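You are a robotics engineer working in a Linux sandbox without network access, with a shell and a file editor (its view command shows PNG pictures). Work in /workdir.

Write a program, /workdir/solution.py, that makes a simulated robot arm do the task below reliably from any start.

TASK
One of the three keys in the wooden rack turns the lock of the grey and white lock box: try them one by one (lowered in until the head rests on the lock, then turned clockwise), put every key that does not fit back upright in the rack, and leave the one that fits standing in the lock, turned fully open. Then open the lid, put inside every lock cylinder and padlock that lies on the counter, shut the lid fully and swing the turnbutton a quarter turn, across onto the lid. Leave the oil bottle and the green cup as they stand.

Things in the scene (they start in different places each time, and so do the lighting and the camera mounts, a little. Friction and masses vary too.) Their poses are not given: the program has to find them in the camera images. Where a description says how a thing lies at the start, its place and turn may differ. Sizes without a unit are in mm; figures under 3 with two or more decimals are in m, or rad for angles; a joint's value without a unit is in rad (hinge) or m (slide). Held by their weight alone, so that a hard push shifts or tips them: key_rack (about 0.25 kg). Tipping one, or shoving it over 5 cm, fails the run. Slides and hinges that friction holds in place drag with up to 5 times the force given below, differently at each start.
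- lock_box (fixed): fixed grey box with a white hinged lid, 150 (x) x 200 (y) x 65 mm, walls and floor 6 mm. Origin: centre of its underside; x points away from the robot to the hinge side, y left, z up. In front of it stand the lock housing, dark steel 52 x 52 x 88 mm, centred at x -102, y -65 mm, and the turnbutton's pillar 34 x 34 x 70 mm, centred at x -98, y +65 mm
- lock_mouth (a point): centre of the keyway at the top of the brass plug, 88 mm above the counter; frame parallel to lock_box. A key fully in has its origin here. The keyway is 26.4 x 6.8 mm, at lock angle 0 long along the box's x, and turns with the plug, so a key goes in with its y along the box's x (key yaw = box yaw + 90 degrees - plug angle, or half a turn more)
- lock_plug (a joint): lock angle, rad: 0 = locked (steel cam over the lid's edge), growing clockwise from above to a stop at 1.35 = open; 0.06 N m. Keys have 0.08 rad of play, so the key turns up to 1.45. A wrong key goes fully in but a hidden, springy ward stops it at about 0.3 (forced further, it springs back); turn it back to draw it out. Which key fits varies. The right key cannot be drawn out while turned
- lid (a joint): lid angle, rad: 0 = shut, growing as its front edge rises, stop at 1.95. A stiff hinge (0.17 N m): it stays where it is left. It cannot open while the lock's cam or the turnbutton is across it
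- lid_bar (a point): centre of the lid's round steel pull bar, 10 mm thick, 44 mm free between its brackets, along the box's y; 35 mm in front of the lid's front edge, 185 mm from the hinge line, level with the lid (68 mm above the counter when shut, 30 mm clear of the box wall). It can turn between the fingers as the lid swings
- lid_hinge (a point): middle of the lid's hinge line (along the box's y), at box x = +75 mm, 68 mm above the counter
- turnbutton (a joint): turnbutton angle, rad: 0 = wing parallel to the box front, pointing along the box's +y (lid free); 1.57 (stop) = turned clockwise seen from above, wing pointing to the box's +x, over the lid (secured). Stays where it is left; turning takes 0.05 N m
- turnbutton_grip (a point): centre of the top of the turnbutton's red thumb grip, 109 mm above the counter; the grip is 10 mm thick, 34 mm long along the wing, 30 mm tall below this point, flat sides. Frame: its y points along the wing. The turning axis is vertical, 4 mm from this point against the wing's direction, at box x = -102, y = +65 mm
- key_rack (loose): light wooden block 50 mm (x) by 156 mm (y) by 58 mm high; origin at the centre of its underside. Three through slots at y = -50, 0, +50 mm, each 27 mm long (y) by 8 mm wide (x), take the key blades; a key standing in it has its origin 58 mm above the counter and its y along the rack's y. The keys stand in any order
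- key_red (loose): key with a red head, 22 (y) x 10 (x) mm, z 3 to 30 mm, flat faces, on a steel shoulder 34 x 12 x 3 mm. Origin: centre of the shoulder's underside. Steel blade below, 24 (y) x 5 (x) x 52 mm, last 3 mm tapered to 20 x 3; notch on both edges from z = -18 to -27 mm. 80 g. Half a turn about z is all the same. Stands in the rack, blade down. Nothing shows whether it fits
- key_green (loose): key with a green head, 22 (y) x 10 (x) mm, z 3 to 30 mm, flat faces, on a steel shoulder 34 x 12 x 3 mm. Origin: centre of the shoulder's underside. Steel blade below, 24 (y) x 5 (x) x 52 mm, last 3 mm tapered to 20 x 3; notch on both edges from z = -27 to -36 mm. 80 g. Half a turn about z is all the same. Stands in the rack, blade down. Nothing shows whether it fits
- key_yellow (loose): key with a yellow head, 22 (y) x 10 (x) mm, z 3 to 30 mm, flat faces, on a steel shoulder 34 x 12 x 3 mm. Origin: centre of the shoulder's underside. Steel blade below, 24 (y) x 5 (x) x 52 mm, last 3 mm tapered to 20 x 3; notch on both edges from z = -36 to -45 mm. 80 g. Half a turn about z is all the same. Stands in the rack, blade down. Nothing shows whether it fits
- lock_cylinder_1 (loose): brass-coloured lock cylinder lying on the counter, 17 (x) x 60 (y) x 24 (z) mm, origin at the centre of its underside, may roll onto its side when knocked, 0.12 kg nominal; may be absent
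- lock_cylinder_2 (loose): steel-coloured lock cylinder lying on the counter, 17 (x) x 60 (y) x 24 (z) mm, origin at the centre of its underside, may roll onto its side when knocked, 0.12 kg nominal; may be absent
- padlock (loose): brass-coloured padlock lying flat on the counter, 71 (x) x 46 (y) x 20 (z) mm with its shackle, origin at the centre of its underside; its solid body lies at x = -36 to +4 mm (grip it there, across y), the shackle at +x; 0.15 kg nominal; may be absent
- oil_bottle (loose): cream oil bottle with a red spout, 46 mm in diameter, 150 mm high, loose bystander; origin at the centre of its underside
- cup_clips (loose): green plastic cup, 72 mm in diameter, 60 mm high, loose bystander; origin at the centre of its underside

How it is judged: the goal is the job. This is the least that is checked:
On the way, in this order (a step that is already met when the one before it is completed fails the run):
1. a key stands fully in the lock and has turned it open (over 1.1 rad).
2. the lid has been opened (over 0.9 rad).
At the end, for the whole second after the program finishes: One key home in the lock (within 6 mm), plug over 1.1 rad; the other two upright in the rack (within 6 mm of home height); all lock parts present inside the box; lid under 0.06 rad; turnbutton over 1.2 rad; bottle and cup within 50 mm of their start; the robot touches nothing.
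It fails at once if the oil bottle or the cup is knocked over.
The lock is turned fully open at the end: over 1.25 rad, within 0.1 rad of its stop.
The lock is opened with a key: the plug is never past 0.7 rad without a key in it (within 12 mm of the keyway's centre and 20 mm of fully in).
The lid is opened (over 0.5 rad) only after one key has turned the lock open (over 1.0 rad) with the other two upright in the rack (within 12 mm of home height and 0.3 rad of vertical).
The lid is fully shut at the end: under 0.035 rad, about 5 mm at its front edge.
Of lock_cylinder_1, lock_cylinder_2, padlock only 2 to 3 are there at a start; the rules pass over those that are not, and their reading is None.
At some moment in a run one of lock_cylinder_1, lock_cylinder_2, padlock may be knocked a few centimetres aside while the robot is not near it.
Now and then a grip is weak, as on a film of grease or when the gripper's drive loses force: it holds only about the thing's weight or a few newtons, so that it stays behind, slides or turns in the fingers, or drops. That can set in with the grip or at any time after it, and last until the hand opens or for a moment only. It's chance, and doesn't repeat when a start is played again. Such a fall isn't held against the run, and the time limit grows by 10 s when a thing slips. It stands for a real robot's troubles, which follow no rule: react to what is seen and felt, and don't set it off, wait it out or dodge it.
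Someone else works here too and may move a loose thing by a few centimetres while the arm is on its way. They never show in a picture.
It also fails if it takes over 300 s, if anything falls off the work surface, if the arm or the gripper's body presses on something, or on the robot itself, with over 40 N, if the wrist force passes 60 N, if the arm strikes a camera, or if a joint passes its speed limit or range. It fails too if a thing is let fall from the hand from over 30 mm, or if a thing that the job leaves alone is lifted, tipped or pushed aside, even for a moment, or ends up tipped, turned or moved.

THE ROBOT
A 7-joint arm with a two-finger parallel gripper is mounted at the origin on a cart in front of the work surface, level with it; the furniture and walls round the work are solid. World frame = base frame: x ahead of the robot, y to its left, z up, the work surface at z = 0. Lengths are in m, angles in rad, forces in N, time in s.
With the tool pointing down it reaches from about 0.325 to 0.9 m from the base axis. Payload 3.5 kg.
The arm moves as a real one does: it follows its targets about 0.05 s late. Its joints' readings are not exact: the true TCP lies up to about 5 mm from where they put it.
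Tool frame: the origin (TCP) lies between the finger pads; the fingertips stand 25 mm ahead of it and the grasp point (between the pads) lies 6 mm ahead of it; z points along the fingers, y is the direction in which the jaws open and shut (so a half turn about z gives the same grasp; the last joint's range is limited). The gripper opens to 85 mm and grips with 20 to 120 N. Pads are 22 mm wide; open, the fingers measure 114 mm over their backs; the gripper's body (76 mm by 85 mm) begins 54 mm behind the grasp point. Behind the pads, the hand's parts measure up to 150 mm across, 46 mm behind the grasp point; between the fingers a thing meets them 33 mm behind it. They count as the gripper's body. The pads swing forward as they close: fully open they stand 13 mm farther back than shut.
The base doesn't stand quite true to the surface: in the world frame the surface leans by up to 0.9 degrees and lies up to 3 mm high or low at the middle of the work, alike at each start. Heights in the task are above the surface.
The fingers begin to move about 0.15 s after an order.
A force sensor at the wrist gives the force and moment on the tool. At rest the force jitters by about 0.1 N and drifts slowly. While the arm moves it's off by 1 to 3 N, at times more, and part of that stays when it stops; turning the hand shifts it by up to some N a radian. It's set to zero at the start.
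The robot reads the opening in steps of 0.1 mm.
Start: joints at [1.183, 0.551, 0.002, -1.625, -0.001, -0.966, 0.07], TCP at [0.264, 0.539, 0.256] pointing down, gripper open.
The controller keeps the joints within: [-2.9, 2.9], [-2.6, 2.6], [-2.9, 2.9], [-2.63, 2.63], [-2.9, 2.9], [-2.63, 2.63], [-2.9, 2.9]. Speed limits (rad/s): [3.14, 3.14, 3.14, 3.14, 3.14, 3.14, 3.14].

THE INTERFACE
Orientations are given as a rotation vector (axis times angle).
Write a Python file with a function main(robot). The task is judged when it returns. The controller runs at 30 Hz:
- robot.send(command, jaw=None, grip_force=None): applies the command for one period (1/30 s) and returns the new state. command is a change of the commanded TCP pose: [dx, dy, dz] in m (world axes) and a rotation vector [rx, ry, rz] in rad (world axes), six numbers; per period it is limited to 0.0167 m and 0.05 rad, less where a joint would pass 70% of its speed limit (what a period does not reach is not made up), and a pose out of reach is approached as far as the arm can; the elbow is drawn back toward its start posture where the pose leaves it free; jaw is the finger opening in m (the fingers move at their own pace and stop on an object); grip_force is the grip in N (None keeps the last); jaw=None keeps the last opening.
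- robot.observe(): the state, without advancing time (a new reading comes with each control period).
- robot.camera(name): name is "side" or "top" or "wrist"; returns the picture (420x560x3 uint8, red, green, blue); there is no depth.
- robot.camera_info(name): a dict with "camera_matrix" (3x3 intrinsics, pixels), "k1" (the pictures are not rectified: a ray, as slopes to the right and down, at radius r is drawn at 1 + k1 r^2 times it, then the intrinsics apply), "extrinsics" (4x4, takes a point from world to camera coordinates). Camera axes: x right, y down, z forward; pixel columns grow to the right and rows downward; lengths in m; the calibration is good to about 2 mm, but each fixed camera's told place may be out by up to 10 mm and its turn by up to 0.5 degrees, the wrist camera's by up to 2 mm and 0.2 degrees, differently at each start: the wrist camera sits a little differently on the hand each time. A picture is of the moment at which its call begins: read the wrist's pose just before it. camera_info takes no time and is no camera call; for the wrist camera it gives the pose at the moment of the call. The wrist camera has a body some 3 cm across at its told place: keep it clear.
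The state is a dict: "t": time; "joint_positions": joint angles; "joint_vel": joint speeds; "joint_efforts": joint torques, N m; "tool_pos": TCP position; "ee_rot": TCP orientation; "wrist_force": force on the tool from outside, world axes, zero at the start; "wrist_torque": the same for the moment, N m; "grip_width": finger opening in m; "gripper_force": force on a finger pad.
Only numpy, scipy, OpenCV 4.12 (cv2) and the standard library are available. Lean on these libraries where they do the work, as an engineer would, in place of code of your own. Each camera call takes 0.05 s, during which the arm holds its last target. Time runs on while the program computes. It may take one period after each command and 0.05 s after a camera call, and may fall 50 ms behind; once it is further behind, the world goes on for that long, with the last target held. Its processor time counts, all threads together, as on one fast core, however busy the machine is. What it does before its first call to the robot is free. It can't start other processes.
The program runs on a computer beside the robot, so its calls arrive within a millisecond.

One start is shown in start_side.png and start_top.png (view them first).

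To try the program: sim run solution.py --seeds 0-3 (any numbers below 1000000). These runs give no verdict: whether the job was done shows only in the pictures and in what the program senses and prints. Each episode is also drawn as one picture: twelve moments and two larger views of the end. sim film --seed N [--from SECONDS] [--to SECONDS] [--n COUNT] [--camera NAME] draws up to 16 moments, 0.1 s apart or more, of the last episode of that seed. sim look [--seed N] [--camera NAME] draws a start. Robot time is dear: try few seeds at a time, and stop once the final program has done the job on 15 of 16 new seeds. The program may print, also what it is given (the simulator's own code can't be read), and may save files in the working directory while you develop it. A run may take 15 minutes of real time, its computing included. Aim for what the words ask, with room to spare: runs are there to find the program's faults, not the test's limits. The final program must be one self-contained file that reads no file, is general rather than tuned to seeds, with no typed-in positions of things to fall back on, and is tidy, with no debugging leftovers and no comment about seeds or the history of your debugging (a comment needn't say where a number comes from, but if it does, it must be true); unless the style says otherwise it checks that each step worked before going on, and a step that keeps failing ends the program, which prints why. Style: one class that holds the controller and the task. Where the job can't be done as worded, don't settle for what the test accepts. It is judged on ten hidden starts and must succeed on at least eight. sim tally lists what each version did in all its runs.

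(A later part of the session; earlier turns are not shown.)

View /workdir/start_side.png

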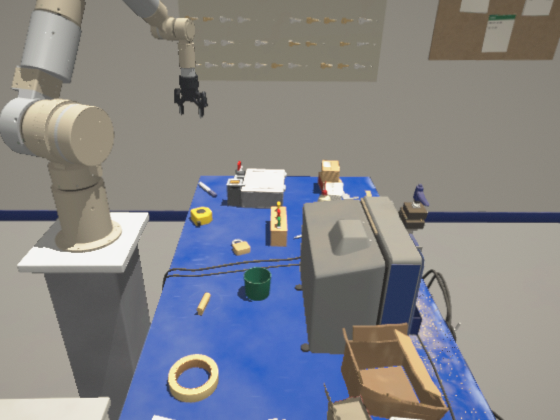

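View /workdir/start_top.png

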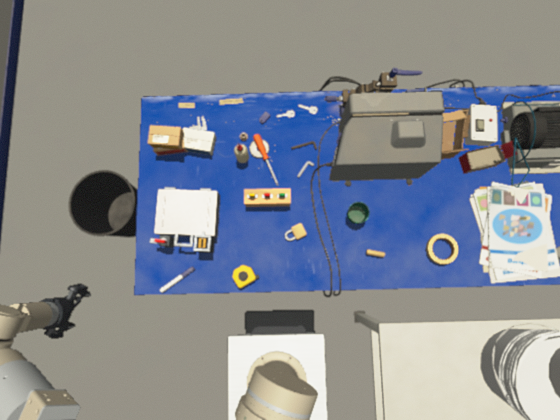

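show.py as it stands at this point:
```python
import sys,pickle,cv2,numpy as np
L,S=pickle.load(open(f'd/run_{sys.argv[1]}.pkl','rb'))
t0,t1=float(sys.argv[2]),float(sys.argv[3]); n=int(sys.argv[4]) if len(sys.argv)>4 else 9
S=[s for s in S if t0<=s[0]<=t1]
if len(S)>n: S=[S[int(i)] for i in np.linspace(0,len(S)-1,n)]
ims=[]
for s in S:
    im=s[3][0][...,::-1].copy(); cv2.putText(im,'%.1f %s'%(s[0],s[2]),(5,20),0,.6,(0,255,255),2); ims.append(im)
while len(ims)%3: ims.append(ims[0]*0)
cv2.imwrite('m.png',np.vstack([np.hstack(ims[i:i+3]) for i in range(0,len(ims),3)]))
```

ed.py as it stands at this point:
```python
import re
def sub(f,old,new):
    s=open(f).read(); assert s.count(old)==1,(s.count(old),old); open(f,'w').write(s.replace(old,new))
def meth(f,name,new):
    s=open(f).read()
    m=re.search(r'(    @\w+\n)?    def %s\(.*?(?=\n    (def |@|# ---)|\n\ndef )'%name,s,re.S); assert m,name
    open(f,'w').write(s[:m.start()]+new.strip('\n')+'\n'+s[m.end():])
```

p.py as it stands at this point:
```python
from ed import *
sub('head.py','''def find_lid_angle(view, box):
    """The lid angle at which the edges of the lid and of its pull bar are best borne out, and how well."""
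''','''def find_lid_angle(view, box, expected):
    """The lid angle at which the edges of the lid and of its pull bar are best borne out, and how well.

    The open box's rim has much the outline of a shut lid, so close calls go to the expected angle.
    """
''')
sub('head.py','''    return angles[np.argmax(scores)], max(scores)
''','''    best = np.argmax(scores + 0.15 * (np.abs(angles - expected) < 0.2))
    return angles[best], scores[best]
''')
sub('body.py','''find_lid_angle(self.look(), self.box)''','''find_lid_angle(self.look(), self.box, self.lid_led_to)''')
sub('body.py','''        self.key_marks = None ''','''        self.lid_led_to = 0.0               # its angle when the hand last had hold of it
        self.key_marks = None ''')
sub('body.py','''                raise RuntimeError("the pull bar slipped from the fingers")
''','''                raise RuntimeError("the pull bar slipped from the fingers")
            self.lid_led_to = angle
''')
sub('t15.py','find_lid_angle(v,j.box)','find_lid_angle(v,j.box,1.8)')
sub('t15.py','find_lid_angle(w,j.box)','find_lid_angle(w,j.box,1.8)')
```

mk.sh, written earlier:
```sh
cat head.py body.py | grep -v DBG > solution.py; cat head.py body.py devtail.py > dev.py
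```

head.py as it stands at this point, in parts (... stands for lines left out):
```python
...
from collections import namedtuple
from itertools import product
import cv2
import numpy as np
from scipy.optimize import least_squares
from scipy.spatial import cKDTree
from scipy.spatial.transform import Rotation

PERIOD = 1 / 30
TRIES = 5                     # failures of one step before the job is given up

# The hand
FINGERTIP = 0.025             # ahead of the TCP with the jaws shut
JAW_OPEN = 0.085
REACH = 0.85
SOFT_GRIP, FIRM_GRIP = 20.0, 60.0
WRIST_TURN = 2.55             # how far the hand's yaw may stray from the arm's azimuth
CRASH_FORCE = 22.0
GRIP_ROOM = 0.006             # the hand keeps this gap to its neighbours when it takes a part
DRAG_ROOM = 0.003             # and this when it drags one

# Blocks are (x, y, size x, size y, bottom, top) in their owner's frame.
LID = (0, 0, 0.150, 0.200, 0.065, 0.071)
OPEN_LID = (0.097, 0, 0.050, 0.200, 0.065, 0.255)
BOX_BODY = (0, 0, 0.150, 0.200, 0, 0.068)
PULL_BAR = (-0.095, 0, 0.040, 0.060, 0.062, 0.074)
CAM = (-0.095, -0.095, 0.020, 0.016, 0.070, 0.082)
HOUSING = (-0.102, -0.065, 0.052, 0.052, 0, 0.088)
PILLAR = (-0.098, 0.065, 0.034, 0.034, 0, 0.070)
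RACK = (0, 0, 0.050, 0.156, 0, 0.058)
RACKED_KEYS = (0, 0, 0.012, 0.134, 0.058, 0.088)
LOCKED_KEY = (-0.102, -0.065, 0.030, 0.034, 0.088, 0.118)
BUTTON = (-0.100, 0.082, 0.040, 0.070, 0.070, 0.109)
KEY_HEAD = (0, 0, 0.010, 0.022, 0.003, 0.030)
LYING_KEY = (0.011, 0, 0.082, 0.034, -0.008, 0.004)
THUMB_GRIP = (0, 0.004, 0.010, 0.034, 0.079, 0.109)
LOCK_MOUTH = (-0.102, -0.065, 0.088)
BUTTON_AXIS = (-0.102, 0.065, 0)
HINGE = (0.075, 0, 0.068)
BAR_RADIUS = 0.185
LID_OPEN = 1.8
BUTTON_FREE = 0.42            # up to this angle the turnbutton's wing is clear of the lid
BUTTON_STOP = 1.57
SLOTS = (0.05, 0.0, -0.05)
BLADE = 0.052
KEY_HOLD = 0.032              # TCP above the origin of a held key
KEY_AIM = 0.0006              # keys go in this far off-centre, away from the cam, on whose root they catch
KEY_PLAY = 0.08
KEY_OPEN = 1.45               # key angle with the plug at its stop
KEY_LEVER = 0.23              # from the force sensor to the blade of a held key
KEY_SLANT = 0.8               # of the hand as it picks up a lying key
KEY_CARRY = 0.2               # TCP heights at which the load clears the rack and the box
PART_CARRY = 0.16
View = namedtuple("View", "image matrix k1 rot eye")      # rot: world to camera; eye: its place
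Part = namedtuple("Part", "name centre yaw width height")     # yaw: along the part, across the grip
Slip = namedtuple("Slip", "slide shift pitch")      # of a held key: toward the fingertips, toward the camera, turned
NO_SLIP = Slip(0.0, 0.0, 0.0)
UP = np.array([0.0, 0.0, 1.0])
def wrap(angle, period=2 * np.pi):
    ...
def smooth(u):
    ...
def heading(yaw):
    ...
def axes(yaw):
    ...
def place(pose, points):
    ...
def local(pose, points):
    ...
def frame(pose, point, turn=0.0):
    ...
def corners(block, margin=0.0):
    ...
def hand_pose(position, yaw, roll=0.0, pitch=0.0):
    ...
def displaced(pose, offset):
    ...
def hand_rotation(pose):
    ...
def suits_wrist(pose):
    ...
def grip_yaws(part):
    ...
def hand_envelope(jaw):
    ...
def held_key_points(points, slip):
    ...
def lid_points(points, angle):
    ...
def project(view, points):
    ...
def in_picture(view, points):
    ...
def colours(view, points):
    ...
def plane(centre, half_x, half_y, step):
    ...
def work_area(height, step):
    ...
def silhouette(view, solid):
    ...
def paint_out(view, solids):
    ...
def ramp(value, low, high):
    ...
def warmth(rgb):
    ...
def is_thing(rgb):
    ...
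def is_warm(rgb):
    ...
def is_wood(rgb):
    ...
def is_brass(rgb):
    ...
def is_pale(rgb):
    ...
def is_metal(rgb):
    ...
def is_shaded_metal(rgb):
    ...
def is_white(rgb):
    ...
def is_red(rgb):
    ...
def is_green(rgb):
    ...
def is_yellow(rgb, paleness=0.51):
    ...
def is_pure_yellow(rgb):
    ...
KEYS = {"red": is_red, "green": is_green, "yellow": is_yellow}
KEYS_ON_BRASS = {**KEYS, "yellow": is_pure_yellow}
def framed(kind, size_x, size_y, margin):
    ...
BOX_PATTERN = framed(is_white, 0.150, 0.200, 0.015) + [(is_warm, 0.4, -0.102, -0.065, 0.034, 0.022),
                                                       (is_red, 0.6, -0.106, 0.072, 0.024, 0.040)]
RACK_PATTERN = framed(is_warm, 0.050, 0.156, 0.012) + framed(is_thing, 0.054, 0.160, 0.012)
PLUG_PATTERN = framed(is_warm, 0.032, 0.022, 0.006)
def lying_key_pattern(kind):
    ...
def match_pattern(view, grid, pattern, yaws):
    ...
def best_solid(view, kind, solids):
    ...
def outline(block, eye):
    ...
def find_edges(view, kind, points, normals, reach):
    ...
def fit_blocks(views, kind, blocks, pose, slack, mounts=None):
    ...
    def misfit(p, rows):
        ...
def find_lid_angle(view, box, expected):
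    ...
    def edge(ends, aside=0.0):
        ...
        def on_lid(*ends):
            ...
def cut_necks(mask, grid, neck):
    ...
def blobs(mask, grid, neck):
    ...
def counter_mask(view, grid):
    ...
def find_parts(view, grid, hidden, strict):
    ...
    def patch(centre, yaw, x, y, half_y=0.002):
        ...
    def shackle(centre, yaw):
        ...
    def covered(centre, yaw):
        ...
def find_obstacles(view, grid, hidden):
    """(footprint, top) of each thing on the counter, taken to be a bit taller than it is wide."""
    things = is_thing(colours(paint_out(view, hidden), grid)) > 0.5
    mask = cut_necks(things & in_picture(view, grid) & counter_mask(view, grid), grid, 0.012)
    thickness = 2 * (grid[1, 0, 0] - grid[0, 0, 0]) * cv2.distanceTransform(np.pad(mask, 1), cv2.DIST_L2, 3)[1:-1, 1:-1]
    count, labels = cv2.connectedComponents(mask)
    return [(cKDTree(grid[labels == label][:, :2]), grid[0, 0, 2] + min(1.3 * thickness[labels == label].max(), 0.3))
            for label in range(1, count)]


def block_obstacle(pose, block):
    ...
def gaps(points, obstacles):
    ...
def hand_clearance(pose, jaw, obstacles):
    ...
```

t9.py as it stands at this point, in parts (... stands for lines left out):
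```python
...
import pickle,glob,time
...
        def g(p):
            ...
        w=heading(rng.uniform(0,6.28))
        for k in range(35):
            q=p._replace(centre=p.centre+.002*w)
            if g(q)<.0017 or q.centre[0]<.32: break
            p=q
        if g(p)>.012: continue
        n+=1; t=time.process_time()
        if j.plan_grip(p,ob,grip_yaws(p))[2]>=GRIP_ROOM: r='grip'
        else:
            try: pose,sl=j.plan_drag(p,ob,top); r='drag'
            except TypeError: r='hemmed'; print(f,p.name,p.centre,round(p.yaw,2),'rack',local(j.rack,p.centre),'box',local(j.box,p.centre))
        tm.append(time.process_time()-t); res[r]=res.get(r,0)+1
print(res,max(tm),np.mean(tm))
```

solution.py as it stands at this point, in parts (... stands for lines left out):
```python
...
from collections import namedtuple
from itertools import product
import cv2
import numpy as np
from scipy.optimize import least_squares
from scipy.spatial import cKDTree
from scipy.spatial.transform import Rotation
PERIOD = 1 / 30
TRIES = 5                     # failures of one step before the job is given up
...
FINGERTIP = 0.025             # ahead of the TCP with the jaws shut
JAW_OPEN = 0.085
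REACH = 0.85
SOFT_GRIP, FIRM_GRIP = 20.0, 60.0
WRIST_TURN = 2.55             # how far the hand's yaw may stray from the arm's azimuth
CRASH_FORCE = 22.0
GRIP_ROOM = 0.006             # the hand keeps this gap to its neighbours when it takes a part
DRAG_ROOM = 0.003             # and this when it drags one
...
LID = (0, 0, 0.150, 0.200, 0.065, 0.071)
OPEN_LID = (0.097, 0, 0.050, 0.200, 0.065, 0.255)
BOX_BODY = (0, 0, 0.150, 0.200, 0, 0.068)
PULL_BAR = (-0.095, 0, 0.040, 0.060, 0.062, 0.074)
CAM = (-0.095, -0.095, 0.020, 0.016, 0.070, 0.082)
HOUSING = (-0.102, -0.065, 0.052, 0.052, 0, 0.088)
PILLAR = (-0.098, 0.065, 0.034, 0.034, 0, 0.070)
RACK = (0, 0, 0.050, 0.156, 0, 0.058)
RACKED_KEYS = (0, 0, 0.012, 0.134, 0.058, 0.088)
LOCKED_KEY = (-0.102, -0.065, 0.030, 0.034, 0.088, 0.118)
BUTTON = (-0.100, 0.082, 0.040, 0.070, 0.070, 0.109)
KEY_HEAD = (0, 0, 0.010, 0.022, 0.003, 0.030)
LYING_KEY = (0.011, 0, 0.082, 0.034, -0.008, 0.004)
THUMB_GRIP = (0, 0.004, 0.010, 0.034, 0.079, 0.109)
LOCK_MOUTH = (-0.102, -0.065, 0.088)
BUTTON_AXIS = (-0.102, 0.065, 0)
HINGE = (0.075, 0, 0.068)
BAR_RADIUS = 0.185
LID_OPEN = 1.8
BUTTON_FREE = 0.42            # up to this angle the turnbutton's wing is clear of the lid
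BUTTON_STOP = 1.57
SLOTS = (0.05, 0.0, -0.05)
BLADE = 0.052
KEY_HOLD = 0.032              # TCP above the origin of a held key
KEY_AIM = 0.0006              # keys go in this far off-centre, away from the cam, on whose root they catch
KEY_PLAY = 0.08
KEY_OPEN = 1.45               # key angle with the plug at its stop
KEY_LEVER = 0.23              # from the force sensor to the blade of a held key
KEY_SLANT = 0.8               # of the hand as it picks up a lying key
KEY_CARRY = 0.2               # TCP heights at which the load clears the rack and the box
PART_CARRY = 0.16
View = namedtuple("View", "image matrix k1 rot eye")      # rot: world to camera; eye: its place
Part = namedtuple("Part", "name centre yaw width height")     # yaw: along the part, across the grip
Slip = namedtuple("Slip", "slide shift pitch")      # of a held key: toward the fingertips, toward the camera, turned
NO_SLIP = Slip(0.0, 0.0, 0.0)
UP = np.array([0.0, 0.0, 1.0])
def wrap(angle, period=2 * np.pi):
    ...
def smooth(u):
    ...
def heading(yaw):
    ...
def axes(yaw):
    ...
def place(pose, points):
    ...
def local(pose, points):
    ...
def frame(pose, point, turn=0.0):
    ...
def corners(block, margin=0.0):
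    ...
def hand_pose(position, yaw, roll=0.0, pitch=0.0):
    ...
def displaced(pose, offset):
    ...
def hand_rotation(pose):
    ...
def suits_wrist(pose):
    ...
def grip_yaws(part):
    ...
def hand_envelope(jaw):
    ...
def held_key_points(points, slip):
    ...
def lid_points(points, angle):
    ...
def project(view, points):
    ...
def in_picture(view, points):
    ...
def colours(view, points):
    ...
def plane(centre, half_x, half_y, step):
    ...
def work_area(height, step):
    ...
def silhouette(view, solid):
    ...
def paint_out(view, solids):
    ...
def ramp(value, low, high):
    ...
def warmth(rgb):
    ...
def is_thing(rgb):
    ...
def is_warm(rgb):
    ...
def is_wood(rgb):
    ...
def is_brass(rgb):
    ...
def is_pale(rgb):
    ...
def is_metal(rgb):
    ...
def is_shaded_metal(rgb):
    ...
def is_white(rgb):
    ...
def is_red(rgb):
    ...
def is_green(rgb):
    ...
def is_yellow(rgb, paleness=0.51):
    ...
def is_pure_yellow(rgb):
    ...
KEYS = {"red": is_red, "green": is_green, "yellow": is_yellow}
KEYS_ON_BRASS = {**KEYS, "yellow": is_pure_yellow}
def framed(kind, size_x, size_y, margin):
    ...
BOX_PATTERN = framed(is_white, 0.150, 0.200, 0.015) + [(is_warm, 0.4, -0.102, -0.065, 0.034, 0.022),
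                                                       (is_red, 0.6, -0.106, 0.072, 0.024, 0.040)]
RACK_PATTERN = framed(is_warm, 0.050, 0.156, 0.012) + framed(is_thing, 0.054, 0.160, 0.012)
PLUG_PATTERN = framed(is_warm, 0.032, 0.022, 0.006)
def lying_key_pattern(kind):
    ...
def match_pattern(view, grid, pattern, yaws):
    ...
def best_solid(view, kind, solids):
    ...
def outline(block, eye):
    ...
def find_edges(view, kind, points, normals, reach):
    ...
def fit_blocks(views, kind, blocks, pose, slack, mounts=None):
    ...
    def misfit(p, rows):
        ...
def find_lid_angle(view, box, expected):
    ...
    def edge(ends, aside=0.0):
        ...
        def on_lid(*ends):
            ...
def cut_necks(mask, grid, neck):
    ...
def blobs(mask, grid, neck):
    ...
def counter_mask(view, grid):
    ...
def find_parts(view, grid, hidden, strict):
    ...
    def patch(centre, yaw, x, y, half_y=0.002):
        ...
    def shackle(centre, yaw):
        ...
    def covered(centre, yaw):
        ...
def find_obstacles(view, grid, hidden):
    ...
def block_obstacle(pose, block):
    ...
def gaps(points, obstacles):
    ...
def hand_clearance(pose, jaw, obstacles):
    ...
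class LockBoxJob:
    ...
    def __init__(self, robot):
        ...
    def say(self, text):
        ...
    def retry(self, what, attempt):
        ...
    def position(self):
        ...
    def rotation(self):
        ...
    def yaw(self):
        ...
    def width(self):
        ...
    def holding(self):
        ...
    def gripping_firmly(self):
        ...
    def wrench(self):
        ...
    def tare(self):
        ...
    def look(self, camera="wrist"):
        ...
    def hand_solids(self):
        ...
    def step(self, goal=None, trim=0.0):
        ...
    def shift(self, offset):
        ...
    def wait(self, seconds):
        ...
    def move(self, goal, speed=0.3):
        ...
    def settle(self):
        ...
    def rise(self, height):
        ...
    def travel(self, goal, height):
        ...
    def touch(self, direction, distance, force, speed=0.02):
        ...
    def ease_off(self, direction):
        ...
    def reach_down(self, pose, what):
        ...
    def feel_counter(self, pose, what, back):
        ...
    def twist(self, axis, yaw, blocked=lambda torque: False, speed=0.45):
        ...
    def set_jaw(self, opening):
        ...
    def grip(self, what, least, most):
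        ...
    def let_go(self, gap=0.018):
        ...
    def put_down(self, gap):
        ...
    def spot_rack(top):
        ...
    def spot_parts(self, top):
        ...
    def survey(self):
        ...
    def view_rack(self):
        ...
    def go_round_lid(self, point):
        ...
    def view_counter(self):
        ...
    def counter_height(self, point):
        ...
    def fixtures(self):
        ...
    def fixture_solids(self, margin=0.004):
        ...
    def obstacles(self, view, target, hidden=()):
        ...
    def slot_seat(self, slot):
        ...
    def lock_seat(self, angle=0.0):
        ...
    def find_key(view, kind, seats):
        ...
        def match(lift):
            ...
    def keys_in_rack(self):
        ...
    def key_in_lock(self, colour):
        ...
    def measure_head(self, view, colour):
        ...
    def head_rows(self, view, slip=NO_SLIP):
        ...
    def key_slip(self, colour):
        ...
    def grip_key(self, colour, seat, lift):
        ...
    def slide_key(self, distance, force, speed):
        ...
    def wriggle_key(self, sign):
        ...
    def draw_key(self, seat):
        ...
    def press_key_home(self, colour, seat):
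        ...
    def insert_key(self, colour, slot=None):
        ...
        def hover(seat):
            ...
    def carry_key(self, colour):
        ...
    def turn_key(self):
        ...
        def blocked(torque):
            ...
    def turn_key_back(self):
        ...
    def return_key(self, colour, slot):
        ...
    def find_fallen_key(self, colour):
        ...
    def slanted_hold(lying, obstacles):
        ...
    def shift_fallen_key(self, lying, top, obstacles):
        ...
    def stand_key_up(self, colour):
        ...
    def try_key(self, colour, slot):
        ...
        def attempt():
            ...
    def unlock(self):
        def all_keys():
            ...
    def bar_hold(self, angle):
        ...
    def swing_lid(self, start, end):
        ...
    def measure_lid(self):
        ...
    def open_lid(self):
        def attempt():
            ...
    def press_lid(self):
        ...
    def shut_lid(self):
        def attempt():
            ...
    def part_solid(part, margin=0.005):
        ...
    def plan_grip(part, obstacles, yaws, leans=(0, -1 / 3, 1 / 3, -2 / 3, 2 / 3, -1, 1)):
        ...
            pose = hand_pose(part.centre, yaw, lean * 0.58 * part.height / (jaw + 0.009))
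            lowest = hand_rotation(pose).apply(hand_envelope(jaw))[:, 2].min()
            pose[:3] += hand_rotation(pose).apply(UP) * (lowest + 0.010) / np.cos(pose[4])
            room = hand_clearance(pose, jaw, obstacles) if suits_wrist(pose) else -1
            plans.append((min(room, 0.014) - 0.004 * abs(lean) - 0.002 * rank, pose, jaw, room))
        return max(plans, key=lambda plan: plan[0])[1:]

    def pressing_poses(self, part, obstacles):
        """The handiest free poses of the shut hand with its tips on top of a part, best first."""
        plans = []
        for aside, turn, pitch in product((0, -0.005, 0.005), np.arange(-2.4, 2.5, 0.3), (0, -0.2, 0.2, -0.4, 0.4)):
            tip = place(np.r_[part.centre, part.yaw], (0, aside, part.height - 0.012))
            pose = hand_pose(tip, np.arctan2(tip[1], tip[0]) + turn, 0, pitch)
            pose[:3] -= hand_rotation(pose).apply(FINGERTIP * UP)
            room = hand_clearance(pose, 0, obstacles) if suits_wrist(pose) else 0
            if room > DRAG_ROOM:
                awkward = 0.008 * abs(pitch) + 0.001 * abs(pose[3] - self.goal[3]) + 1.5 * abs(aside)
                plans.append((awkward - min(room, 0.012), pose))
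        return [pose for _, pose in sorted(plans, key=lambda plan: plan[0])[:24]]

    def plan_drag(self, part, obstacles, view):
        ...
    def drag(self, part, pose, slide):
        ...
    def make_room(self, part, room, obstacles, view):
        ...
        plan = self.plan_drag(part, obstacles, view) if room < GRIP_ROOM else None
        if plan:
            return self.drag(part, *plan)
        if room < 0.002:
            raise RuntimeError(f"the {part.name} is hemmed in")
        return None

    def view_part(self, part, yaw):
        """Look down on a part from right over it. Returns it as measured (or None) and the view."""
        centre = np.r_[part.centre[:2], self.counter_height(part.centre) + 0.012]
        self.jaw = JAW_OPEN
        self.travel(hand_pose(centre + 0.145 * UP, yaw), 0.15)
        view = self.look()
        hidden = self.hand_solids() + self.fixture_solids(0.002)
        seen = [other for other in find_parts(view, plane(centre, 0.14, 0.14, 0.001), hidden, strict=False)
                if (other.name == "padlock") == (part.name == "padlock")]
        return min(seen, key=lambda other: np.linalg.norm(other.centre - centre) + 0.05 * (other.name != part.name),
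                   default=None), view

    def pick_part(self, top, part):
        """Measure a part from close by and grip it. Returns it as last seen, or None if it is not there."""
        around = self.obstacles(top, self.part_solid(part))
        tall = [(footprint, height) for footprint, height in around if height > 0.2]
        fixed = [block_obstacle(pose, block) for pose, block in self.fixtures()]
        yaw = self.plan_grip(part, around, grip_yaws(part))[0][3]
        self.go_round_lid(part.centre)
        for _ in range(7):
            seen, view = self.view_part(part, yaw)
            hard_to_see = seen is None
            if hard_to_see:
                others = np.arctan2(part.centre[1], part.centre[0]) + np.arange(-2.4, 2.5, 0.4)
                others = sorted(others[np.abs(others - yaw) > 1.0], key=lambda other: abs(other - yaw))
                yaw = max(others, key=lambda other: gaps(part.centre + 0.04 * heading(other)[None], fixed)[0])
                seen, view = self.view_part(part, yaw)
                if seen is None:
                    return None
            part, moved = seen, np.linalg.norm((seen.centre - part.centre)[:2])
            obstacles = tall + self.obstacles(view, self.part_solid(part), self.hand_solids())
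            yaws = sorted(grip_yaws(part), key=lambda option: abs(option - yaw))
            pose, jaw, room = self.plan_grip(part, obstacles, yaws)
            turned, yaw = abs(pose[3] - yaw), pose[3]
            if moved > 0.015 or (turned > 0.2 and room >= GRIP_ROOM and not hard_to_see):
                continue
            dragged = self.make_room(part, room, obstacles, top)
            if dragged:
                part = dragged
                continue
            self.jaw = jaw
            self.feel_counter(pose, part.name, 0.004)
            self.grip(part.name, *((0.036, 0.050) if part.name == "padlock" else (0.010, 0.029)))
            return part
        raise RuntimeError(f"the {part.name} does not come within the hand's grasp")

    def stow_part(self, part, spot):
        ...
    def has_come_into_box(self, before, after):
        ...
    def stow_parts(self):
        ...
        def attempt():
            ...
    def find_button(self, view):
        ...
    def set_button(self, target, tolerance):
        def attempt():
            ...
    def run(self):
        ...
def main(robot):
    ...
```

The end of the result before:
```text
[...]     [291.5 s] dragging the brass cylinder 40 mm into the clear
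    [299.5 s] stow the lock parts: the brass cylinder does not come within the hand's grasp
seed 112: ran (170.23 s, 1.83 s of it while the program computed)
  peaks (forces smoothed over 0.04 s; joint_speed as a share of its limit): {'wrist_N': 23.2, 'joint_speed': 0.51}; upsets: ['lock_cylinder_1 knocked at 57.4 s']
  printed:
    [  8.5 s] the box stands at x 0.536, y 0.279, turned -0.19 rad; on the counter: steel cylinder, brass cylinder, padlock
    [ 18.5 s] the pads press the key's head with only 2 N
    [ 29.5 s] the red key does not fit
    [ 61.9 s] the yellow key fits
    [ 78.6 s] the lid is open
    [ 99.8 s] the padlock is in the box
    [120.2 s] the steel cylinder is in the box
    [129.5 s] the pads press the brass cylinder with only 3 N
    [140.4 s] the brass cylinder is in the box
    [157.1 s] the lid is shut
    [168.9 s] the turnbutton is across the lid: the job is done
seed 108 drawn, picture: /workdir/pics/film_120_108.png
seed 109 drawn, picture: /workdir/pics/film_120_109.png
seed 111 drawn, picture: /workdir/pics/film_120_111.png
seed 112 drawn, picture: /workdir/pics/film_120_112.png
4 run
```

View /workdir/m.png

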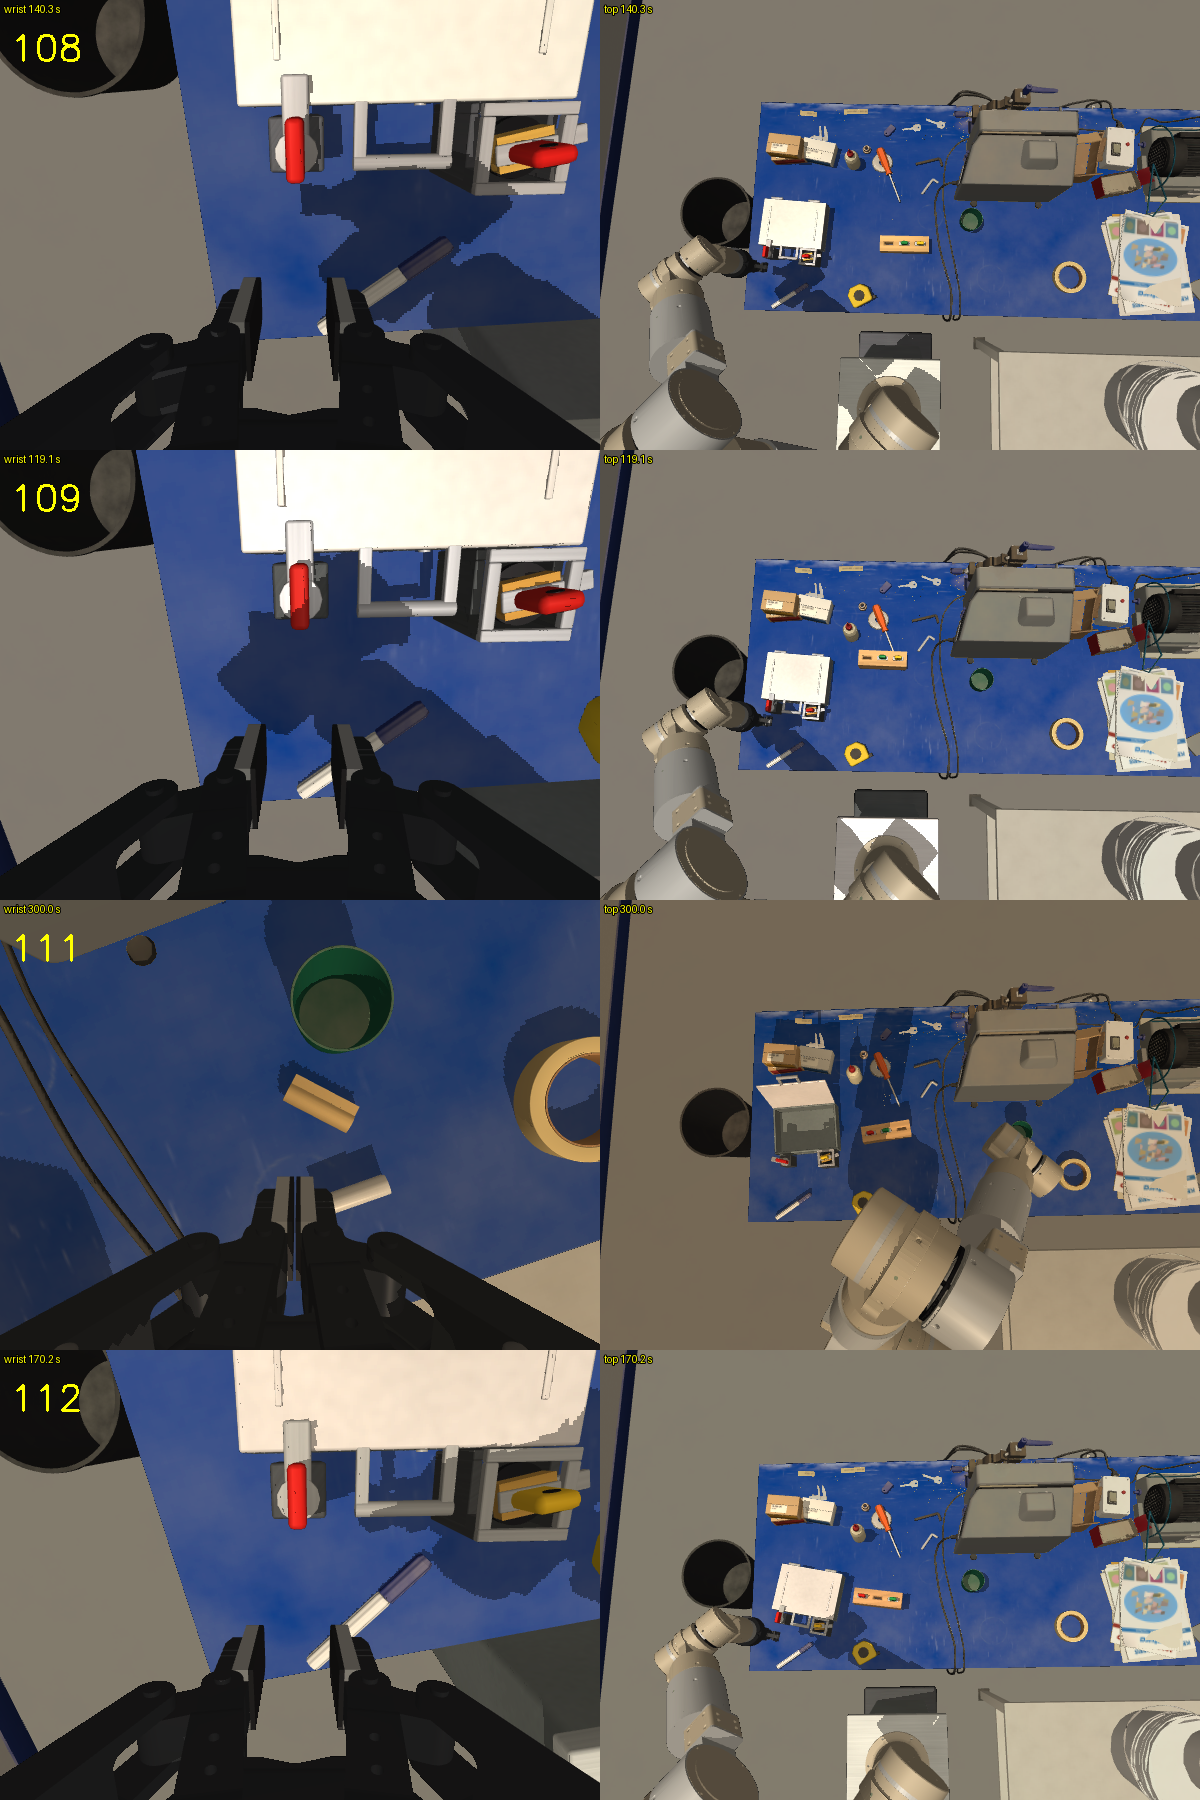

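```bash
cd /workdir && cat > h11.py <<'EOF'
def run(self):
    self.survey(); self.view_rack(); self.wait(2); top=self.view_counter(); self.n=0
    try: print(self.pick_part(top,self.parts['brass cylinder']))
    except RuntimeError as e: print(e)
def drag(self,*a):
    self.n+=1
    if self.n>2: raise RuntimeError('enough')
    return LockBoxJob.drag(self,*a)
Dev.run=run; Dev.drag=drag
EOF
cat dev.py h11.py > e11.py; sim run e11.py --seeds 111 | tee o.txt; python3 show.py $(grep -o 'run_[0-9]*' o.txt | cut -c5-) 14 66 9
```

View /workdir/m.png

```text
seed 111: ran (47.23 s, 1.65 s of it while the program computed)
  peaks (forces smoothed over 0.04 s; joint_speed as a share of its limit): {'wrist_N': 9.77, 'joint_speed': 0.49}; upsets: ['lock_cylinder_1 knocked at 13.7 s']
  printed:
    [  8.4 s] DBG button 0.24 0.84
    [  8.4 s] the box stands at x 0.579, y 0.282, turned 0.06 rad; on the counter: brass cylinder, steel cylinder
    [  8.4 s] DBG z -0.0043 offset [0.0012 0.0007] share 0.48 top [-0.0086  0.0078 -0.0043]
    [ 17.2 s] DBG rack from top [-0.0046 -0.0038  0.     -0.0029]
    [ 20.5 s] DBG Part(name='brass cylinder', centre=array([ 0.5032, -0.3733,  0.0177]), yaw=np.float64(0.8270406152034451), width=0.017, height=0.024)
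    [ 20.5 s] DBG plan [ 0.5032 -0.3733  0.0327  0.827   0.      0.    ] 0.0002
    [ 21.4 s] DBG Part(name='brass cylinder', centre=array([ 0.5029, -0.3733,  0.0186]), yaw=np.float64(0.8329812620680576), width=0.017, height=0.024)
    [ 21.4 s] DBG plan [ 0.5029 -0.3733  0.0336  0.833   0.      0.    ] 0.0004
    [ 21.4 s] DBG drag [ 0.495  -0.3675  0.0537 -0.6386  0.      0.4   ] [-0.0298  0.0633  0.    ]
    [ 21.4 s] dragging the brass cylinder 70 mm into the clear
    [ 32.6 s] DBG Part(name='brass cylinder', centre=array([ 0.4939, -0.359 ,  0.0176]), yaw=np.float64(0.8465462728174579), width=0.024, height=0.017)
    [ 32.6 s] DBG plan [ 0.4939 -0.359   0.0326  0.8465  0.      0.    ] 0.0008
    [ 33.7 s] DBG Part(name='brass cylinder', centre=array([ 0.4945, -0.3598,  0.0184]), yaw=np.float64(0.8441539552102397), width=0.024, height=0.017)
    [ 33.7 s] DBG plan [ 0.4945 -0.3598  0.0334  0.8442  0.      0.    ] 0.0001
    [ 33.7 s] DBG drag [ 0.4905 -0.3569  0.0479 -0.629   0.      0.2   ] [-0.0218  0.045   0.    ]
    [ 33.7 s] dragging the brass cylinder 50 mm into the clear
    [ 44.3 s] DBG Part(name='brass cylinder', centre=array([ 0.4942, -0.3563,  0.0177]), yaw=np.float64(0.7853981633974483), width=0.024, height=0.017)
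    [ 44.3 s] DBG plan [ 0.4942 -0.3563  0.0327  0.7854  0.      0.    ] 0.0006
    [ 45.5 s] DBG Part(name='brass cylinder', centre=array([ 0.4947, -0.3572,  0.0184]), yaw=np.float64(0.818719168903329), width=0.024, height=0.017)
    [ 45.5 s] DBG plan [ 0.4947 -0.3572  0.0334  0.8187  0.      0.    ] 0.0002
    enough
    d/run_5785.pkl
seed 111 drawn, picture: /workdir/pics/film_121_111.png
1 run
```

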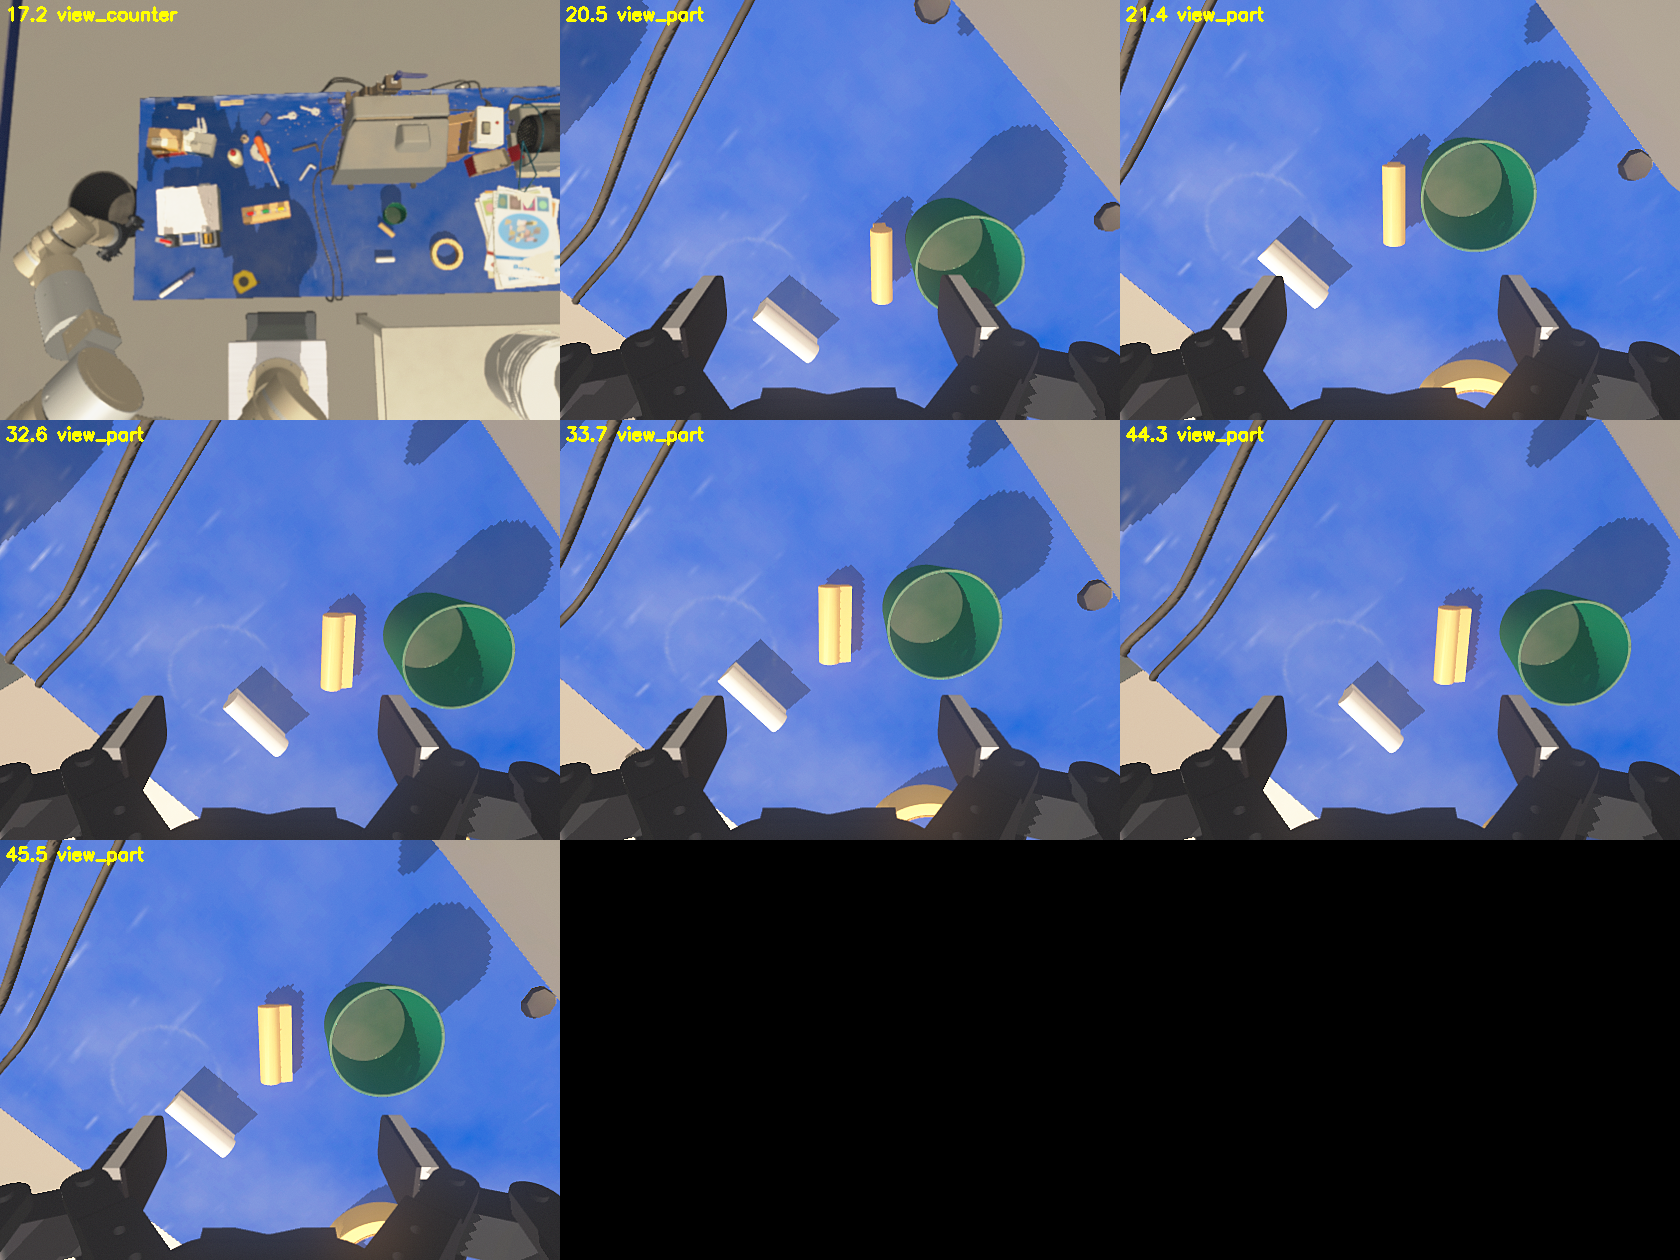

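```bash
cd /workdir && cat > p.py <<'EOF'
from ed import *
s=open('body.py').read()
a=s.index('    def pressing_poses('); b=s.index('    def view_part(')
s=s[:a]+'''    def drag_poses(self, part, jaw, obstacles):
        """Free hand poses, best first, with the open jaws round a part's ends or the shut ones on top of it."""
        azimuth, plans = np.arctan2(part.centre[1], part.centre[0]), []
        turns = wrap(part.yaw + np.array([0.5, -0.5]) * np.pi - azimuth) if jaw else np.arange(-2.4, 2.5, 0.3)
        for aside, turn, pitch in product((0, -0.005, 0.005), turns, (0, -0.2, 0.2, -0.4, 0.4)):
            tip = place(np.r_[part.centre, part.yaw], (0, aside, -0.016 if jaw else part.height - 0.012))
            pose = hand_pose(tip, azimuth + turn, 0, pitch)
            pose[:3] -= hand_rotation(pose).apply(FINGERTIP * UP)
            room = hand_clearance(pose, jaw, obstacles) if suits_wrist(pose) else 0
            if room > DRAG_ROOM:
                awkward = 0.008 * abs(pitch) + 0.001 * abs(pose[3] - self.goal[3]) + 0.8 * abs(aside)
                plans.append((awkward - min(room, 0.012), pose))
        return [pose for _, pose in sorted(plans, key=lambda plan: plan[0])[:24]]

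    def plan_drag(self, part, jaw, turns, obstacles, view):
        """A hand pose and the shortest free slide after which a part can be gripped, or None.

        turns are the directions to choose from, measured from the part's yaw.
        """
        poses = self.drag_poses(part, jaw, obstacles)
        rim = self.part_solid(part, -0.004)[::2]
        rim = np.vstack([np.linspace(rim[a], rim[b], 6) for a, b in ((0, 1), (1, 3), (3, 2), (2, 0))])
        counter = plane(part.centre, 0.2, 0.2, 0.005)
        beyond = ~counter_mask(view, counter)
        edge = [(cKDTree(counter[beyond][:, :2]), 1.0)] if beyond.any() else []
        from_edge = min(gaps(rim, edge).min(), 0.03) - 0.001
        touching = np.sum(gaps(rim, obstacles) < 0.0025)
        ways = [heading(part.yaw + turn) for turn in turns] if poses else []
        for distance in np.arange(0.01, 0.131, 0.01):
            ways = [way for way in ways if np.sum(gaps(rim + distance * way, obstacles) < 0.0025) <= touching
                    and gaps(rim + distance * way, edge).min() > from_edge]
            touching //= 2
            for slide in distance * np.array(ways):
                moved = part._replace(centre=part.centre + slide)
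                if self.plan_grip(moved, obstacles, grip_yaws(part), [0])[2] < GRIP_ROOM + 0.006:
                    continue
                for pose in poses:
                    if all(hand_clearance(displaced(pose, u * slide), jaw, obstacles) > DRAG_ROOM for u in (1, 0.5)):
                        return pose, slide
        return None

    def drag_by_ends(self, part, pose, slide):
        """Take a cylinder by its ends and set it down a slide away."""
        self.jaw = END_JAW
        self.feel_counter(pose, part.name, 0.006)
        self.grip(part.name, 0.054, 0.066)
        self.rise(self.goal[2] + 0.004)
        self.move(displaced(self.goal, slide), 0.05)
        self.put_down(0.012)

    def drag_by_top(self, part, pose, slide):
        """Slide a part with the shut fingertips pressed on top of it."""
        self.jaw = 0.001
        self.travel(displaced(pose, 0.09 * UP), 0.15)
        self.wait(0.3)
        self.tare()
        if self.touch(-UP, 0.076, 5.0, 0.045) or not self.touch(-UP, 0.03, 3.0):
            self.rise(0.15)
            raise RuntimeError(f"the fingertips did not land on the {part.name}")
        lowest, steps = self.goal[2] - 0.003, int(np.linalg.norm(slide) / 0.04 / PERIOD)
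        for step in range(-10, steps):
            press = np.clip(0.0005 * (self.wrench[2] - 5.0) * PERIOD, lowest - self.goal[2], 0.001)
            self.shift(press * UP + (slide / steps if step >= 0 else 0))
            if np.linalg.norm(self.wrench[:2]) > 8:
                break
        self.wait(0.15)

    def make_room(self, part, room, obstacles, view):
        """Drag a part clear if the hand has too little room round it. Returns it as moved, or None if it stays."""
        if room >= GRIP_ROOM:
            return None
        any_way = np.arange(16) * np.pi / 8
        means = [(self.drag_by_top, 0, any_way)]
        if "cylinder" in part.name:         # pulled sideways by its top, it only rolls over
            means = [(self.drag_by_ends, END_JAW, any_way), (self.drag_by_top, 0, any_way[[0, 8, 1, 7, 9, 15]])]
        for drag, jaw, turns in means:
            plan = self.plan_drag(part, jaw, turns, obstacles, view)
            if plan:
                self.say(f"dragging the {part.name} {1000 * np.linalg.norm(plan[1]):.0f} mm into the clear")
                self.say(f"DBG {drag.__name__} {plan}")
                drag(part, *plan)
                self.rise(0.15)
                return part._replace(centre=part.centre + plan[1])
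        if room < 0.002:
            raise RuntimeError(f"the {part.name} is hemmed in")
        return None

'''+s[b:]
open('body.py','w').write(s)
sub('body.py','''        self.go_round_lid(part.centre)
        for _ in range(7):
''','''        self.go_round_lid(part.centre)
        dragged_from = None
        for _ in range(7):
''')
sub('body.py','''            self.say(f"DBG {seen}")
''','''            self.say(f"DBG {seen}")
            if dragged_from is not None and np.linalg.norm((seen.centre - dragged_from)[:2]) < 0.003:
                raise RuntimeError(f"the {part.name} did not follow the fingers")
''')
sub('body.py','''                part = dragged
''','''                part, dragged_from = dragged, part.centre
''')
sub('head.py','''JAW_OPEN = 0.085
''','''JAW_OPEN = 0.085
END_JAW = 0.074               # the opening that goes round a lock cylinder's ends
''')
sub('head.py','''SLOTS = (''','''CUP_HEIGHT = 0.060
SLOTS = (''')
sub('head.py','''    """(footprint, top) of each thing on the counter, taken to be a bit taller than it is wide."""
    things = is_thing(colours(paint_out(view, hidden), grid)) > 0.5
    mask = cut_necks(things & in_picture(view, grid) & counter_mask(view, grid), grid, 0.012)
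''','''    """(footprint, top) of each thing on the counter; all but the green cup are taken to be a bit taller than wide."""
    rgb = colours(paint_out(view, hidden), grid)
    mask = cut_necks((is_thing(rgb) > 0.5) & in_picture(view, grid) & counter_mask(view, grid), grid, 0.012)
''')
sub('head.py','''    return [(cKDTree(grid[labels == label][:, :2]), grid[0, 0, 2] + min(1.3 * thickness[labels == label].max(), 0.3))
            for label in range(1, count)]
''','''    obstacles = []
    for cells in (labels == label for label in range(1, count)):
        height = CUP_HEIGHT if is_green(rgb[cells]).mean() > 0.5 else min(1.3 * thickness[cells].max(), 0.3)
        obstacles.append((cKDTree(grid[cells][:, :2]), grid[0, 0, 2] + height))
    return obstacles
''')
sub('t9.py','''        if j.plan_grip(p,ob,grip_yaws(p))[2]>=GRIP_ROOM: r='grip'
        else:
            try: pose,sl=j.plan_drag(p,ob,top); r='drag'
            except TypeError:''','''        room=j.plan_grip(p,ob,grip_yaws(p))[2]; R=['tight']; j.say=j.rise=lambda *a:0
        j.drag_by_top=lambda *a:R.append('top'); j.drag_by_ends=lambda *a:R.append('ends')
        if room>=GRIP_ROOM: r='grip'
        else:
            try: j.make_room(p,room,ob,top); r=R[-1]+p.name[-5:]
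            except RuntimeError:''')
sub('h11.py','''def drag(self,*a):
    self.n+=1
    if self.n>2: raise RuntimeError('enough')
    return LockBoxJob.drag(self,*a)
Dev.run=run; Dev.drag=drag''','Dev.run=run')
EOF
python3 p.py; sh mk.sh; python3 t9.py;  cat dev.py h11.py > e11.py; sim run e11.py --seeds 111 | tee o.txt; python3 show.py $(grep -o 'run_[0-9]*' o.txt | cut -c5-) 14 66 9
```

View /workdir/m.png

```text
d/run_5404.pkl brass cylinder [0.517 0.035 0.012] 2.56 rack [-0.092  0.018  0.012] box [-0.014 -0.2    0.015]
d/run_5594.pkl brass cylinder [0.404 0.08  0.012] 0.16 rack [-0.204  0.108  0.011] box [-0.17  -0.122  0.016]
d/run_5807.pkl brass cylinder [0.481 0.05  0.012] 4.85 rack [-0.045  0.021  0.013] box [-0.057 -0.228  0.017]
d/run_5807.pkl steel cylinder [0.471 0.031 0.012] 1.84 rack [-0.051 -0.001  0.013] box [-0.064 -0.25   0.017]
{'grip': 51, 'topinder': 15, 'topdlock': 28, 'endsinder': 14, 'hemmed': 4} 0.5290903499999999 0.14817791004464292
seed 111: ran (41.3 s, 0.9 s of it while the program computed)
  peaks (forces smoothed over 0.04 s; joint_speed as a share of its limit): {'wrist_N': 20.1, 'joint_speed': 0.49}; upsets: ['lock_cylinder_1 knocked at 13.7 s']
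  printed:
    [  8.4 s] DBG button 0.24 0.84
    [  8.4 s] the box stands at x 0.579, y 0.282, turned 0.06 rad; on the counter: brass cylinder, steel cylinder
    [  8.4 s] DBG z -0.0043 offset [0.0012 0.0007] share 0.48 top [-0.0086  0.0078 -0.0043]
    [ 17.2 s] DBG rack from top [-0.0046 -0.0038  0.     -0.003 ]
    [ 20.5 s] DBG Part(name='brass cylinder', centre=array([ 0.5032, -0.3733,  0.0177]), yaw=np.float64(0.8270406152034451), width=0.017, height=0.024)
    [ 20.5 s] DBG plan [ 0.5032 -0.3733  0.0327  0.827   0.      0.    ] 0.0002
    [ 21.3 s] DBG Part(name='brass cylinder', centre=array([ 0.5029, -0.3734,  0.0186]), yaw=np.float64(0.8329813286470847), width=0.017, height=0.024)
    [ 21.3 s] DBG plan [ 0.5029 -0.3734  0.0336  0.833   0.      0.    ] 0.0004
    [ 21.3 s] dragging the brass cylinder 70 mm into the clear
    [ 21.3 s] DBG drag_by_ends (array([ 0.4994, -0.3702,  0.0257, -0.7378,  0.    ,  0.4   ]), array([-0.0298,  0.0633,  0.    ]))
    [ 28.0 s] DBG short -0.0068
    [ 34.9 s] DBG Part(name='brass cylinder', centre=array([ 0.4721, -0.3111,  0.0176]), yaw=np.float64(0.8253768718914453), width=0.017, height=0.024)
    [ 34.9 s] DBG plan [ 0.4721 -0.3111  0.0326  0.8254  0.      0.    ] 0.0270
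    [ 39.0 s] DBG short -0.0063
    Part(name='brass cylinder', centre=array([ 0.4721, -0.3111,  0.0176]), yaw=np.float64(0.8253768718914453), width=0.017, height=0.024)
    d/run_5785.pkl
seed 111 drawn, picture: /workdir/pics/film_122_111.png
1 run
```

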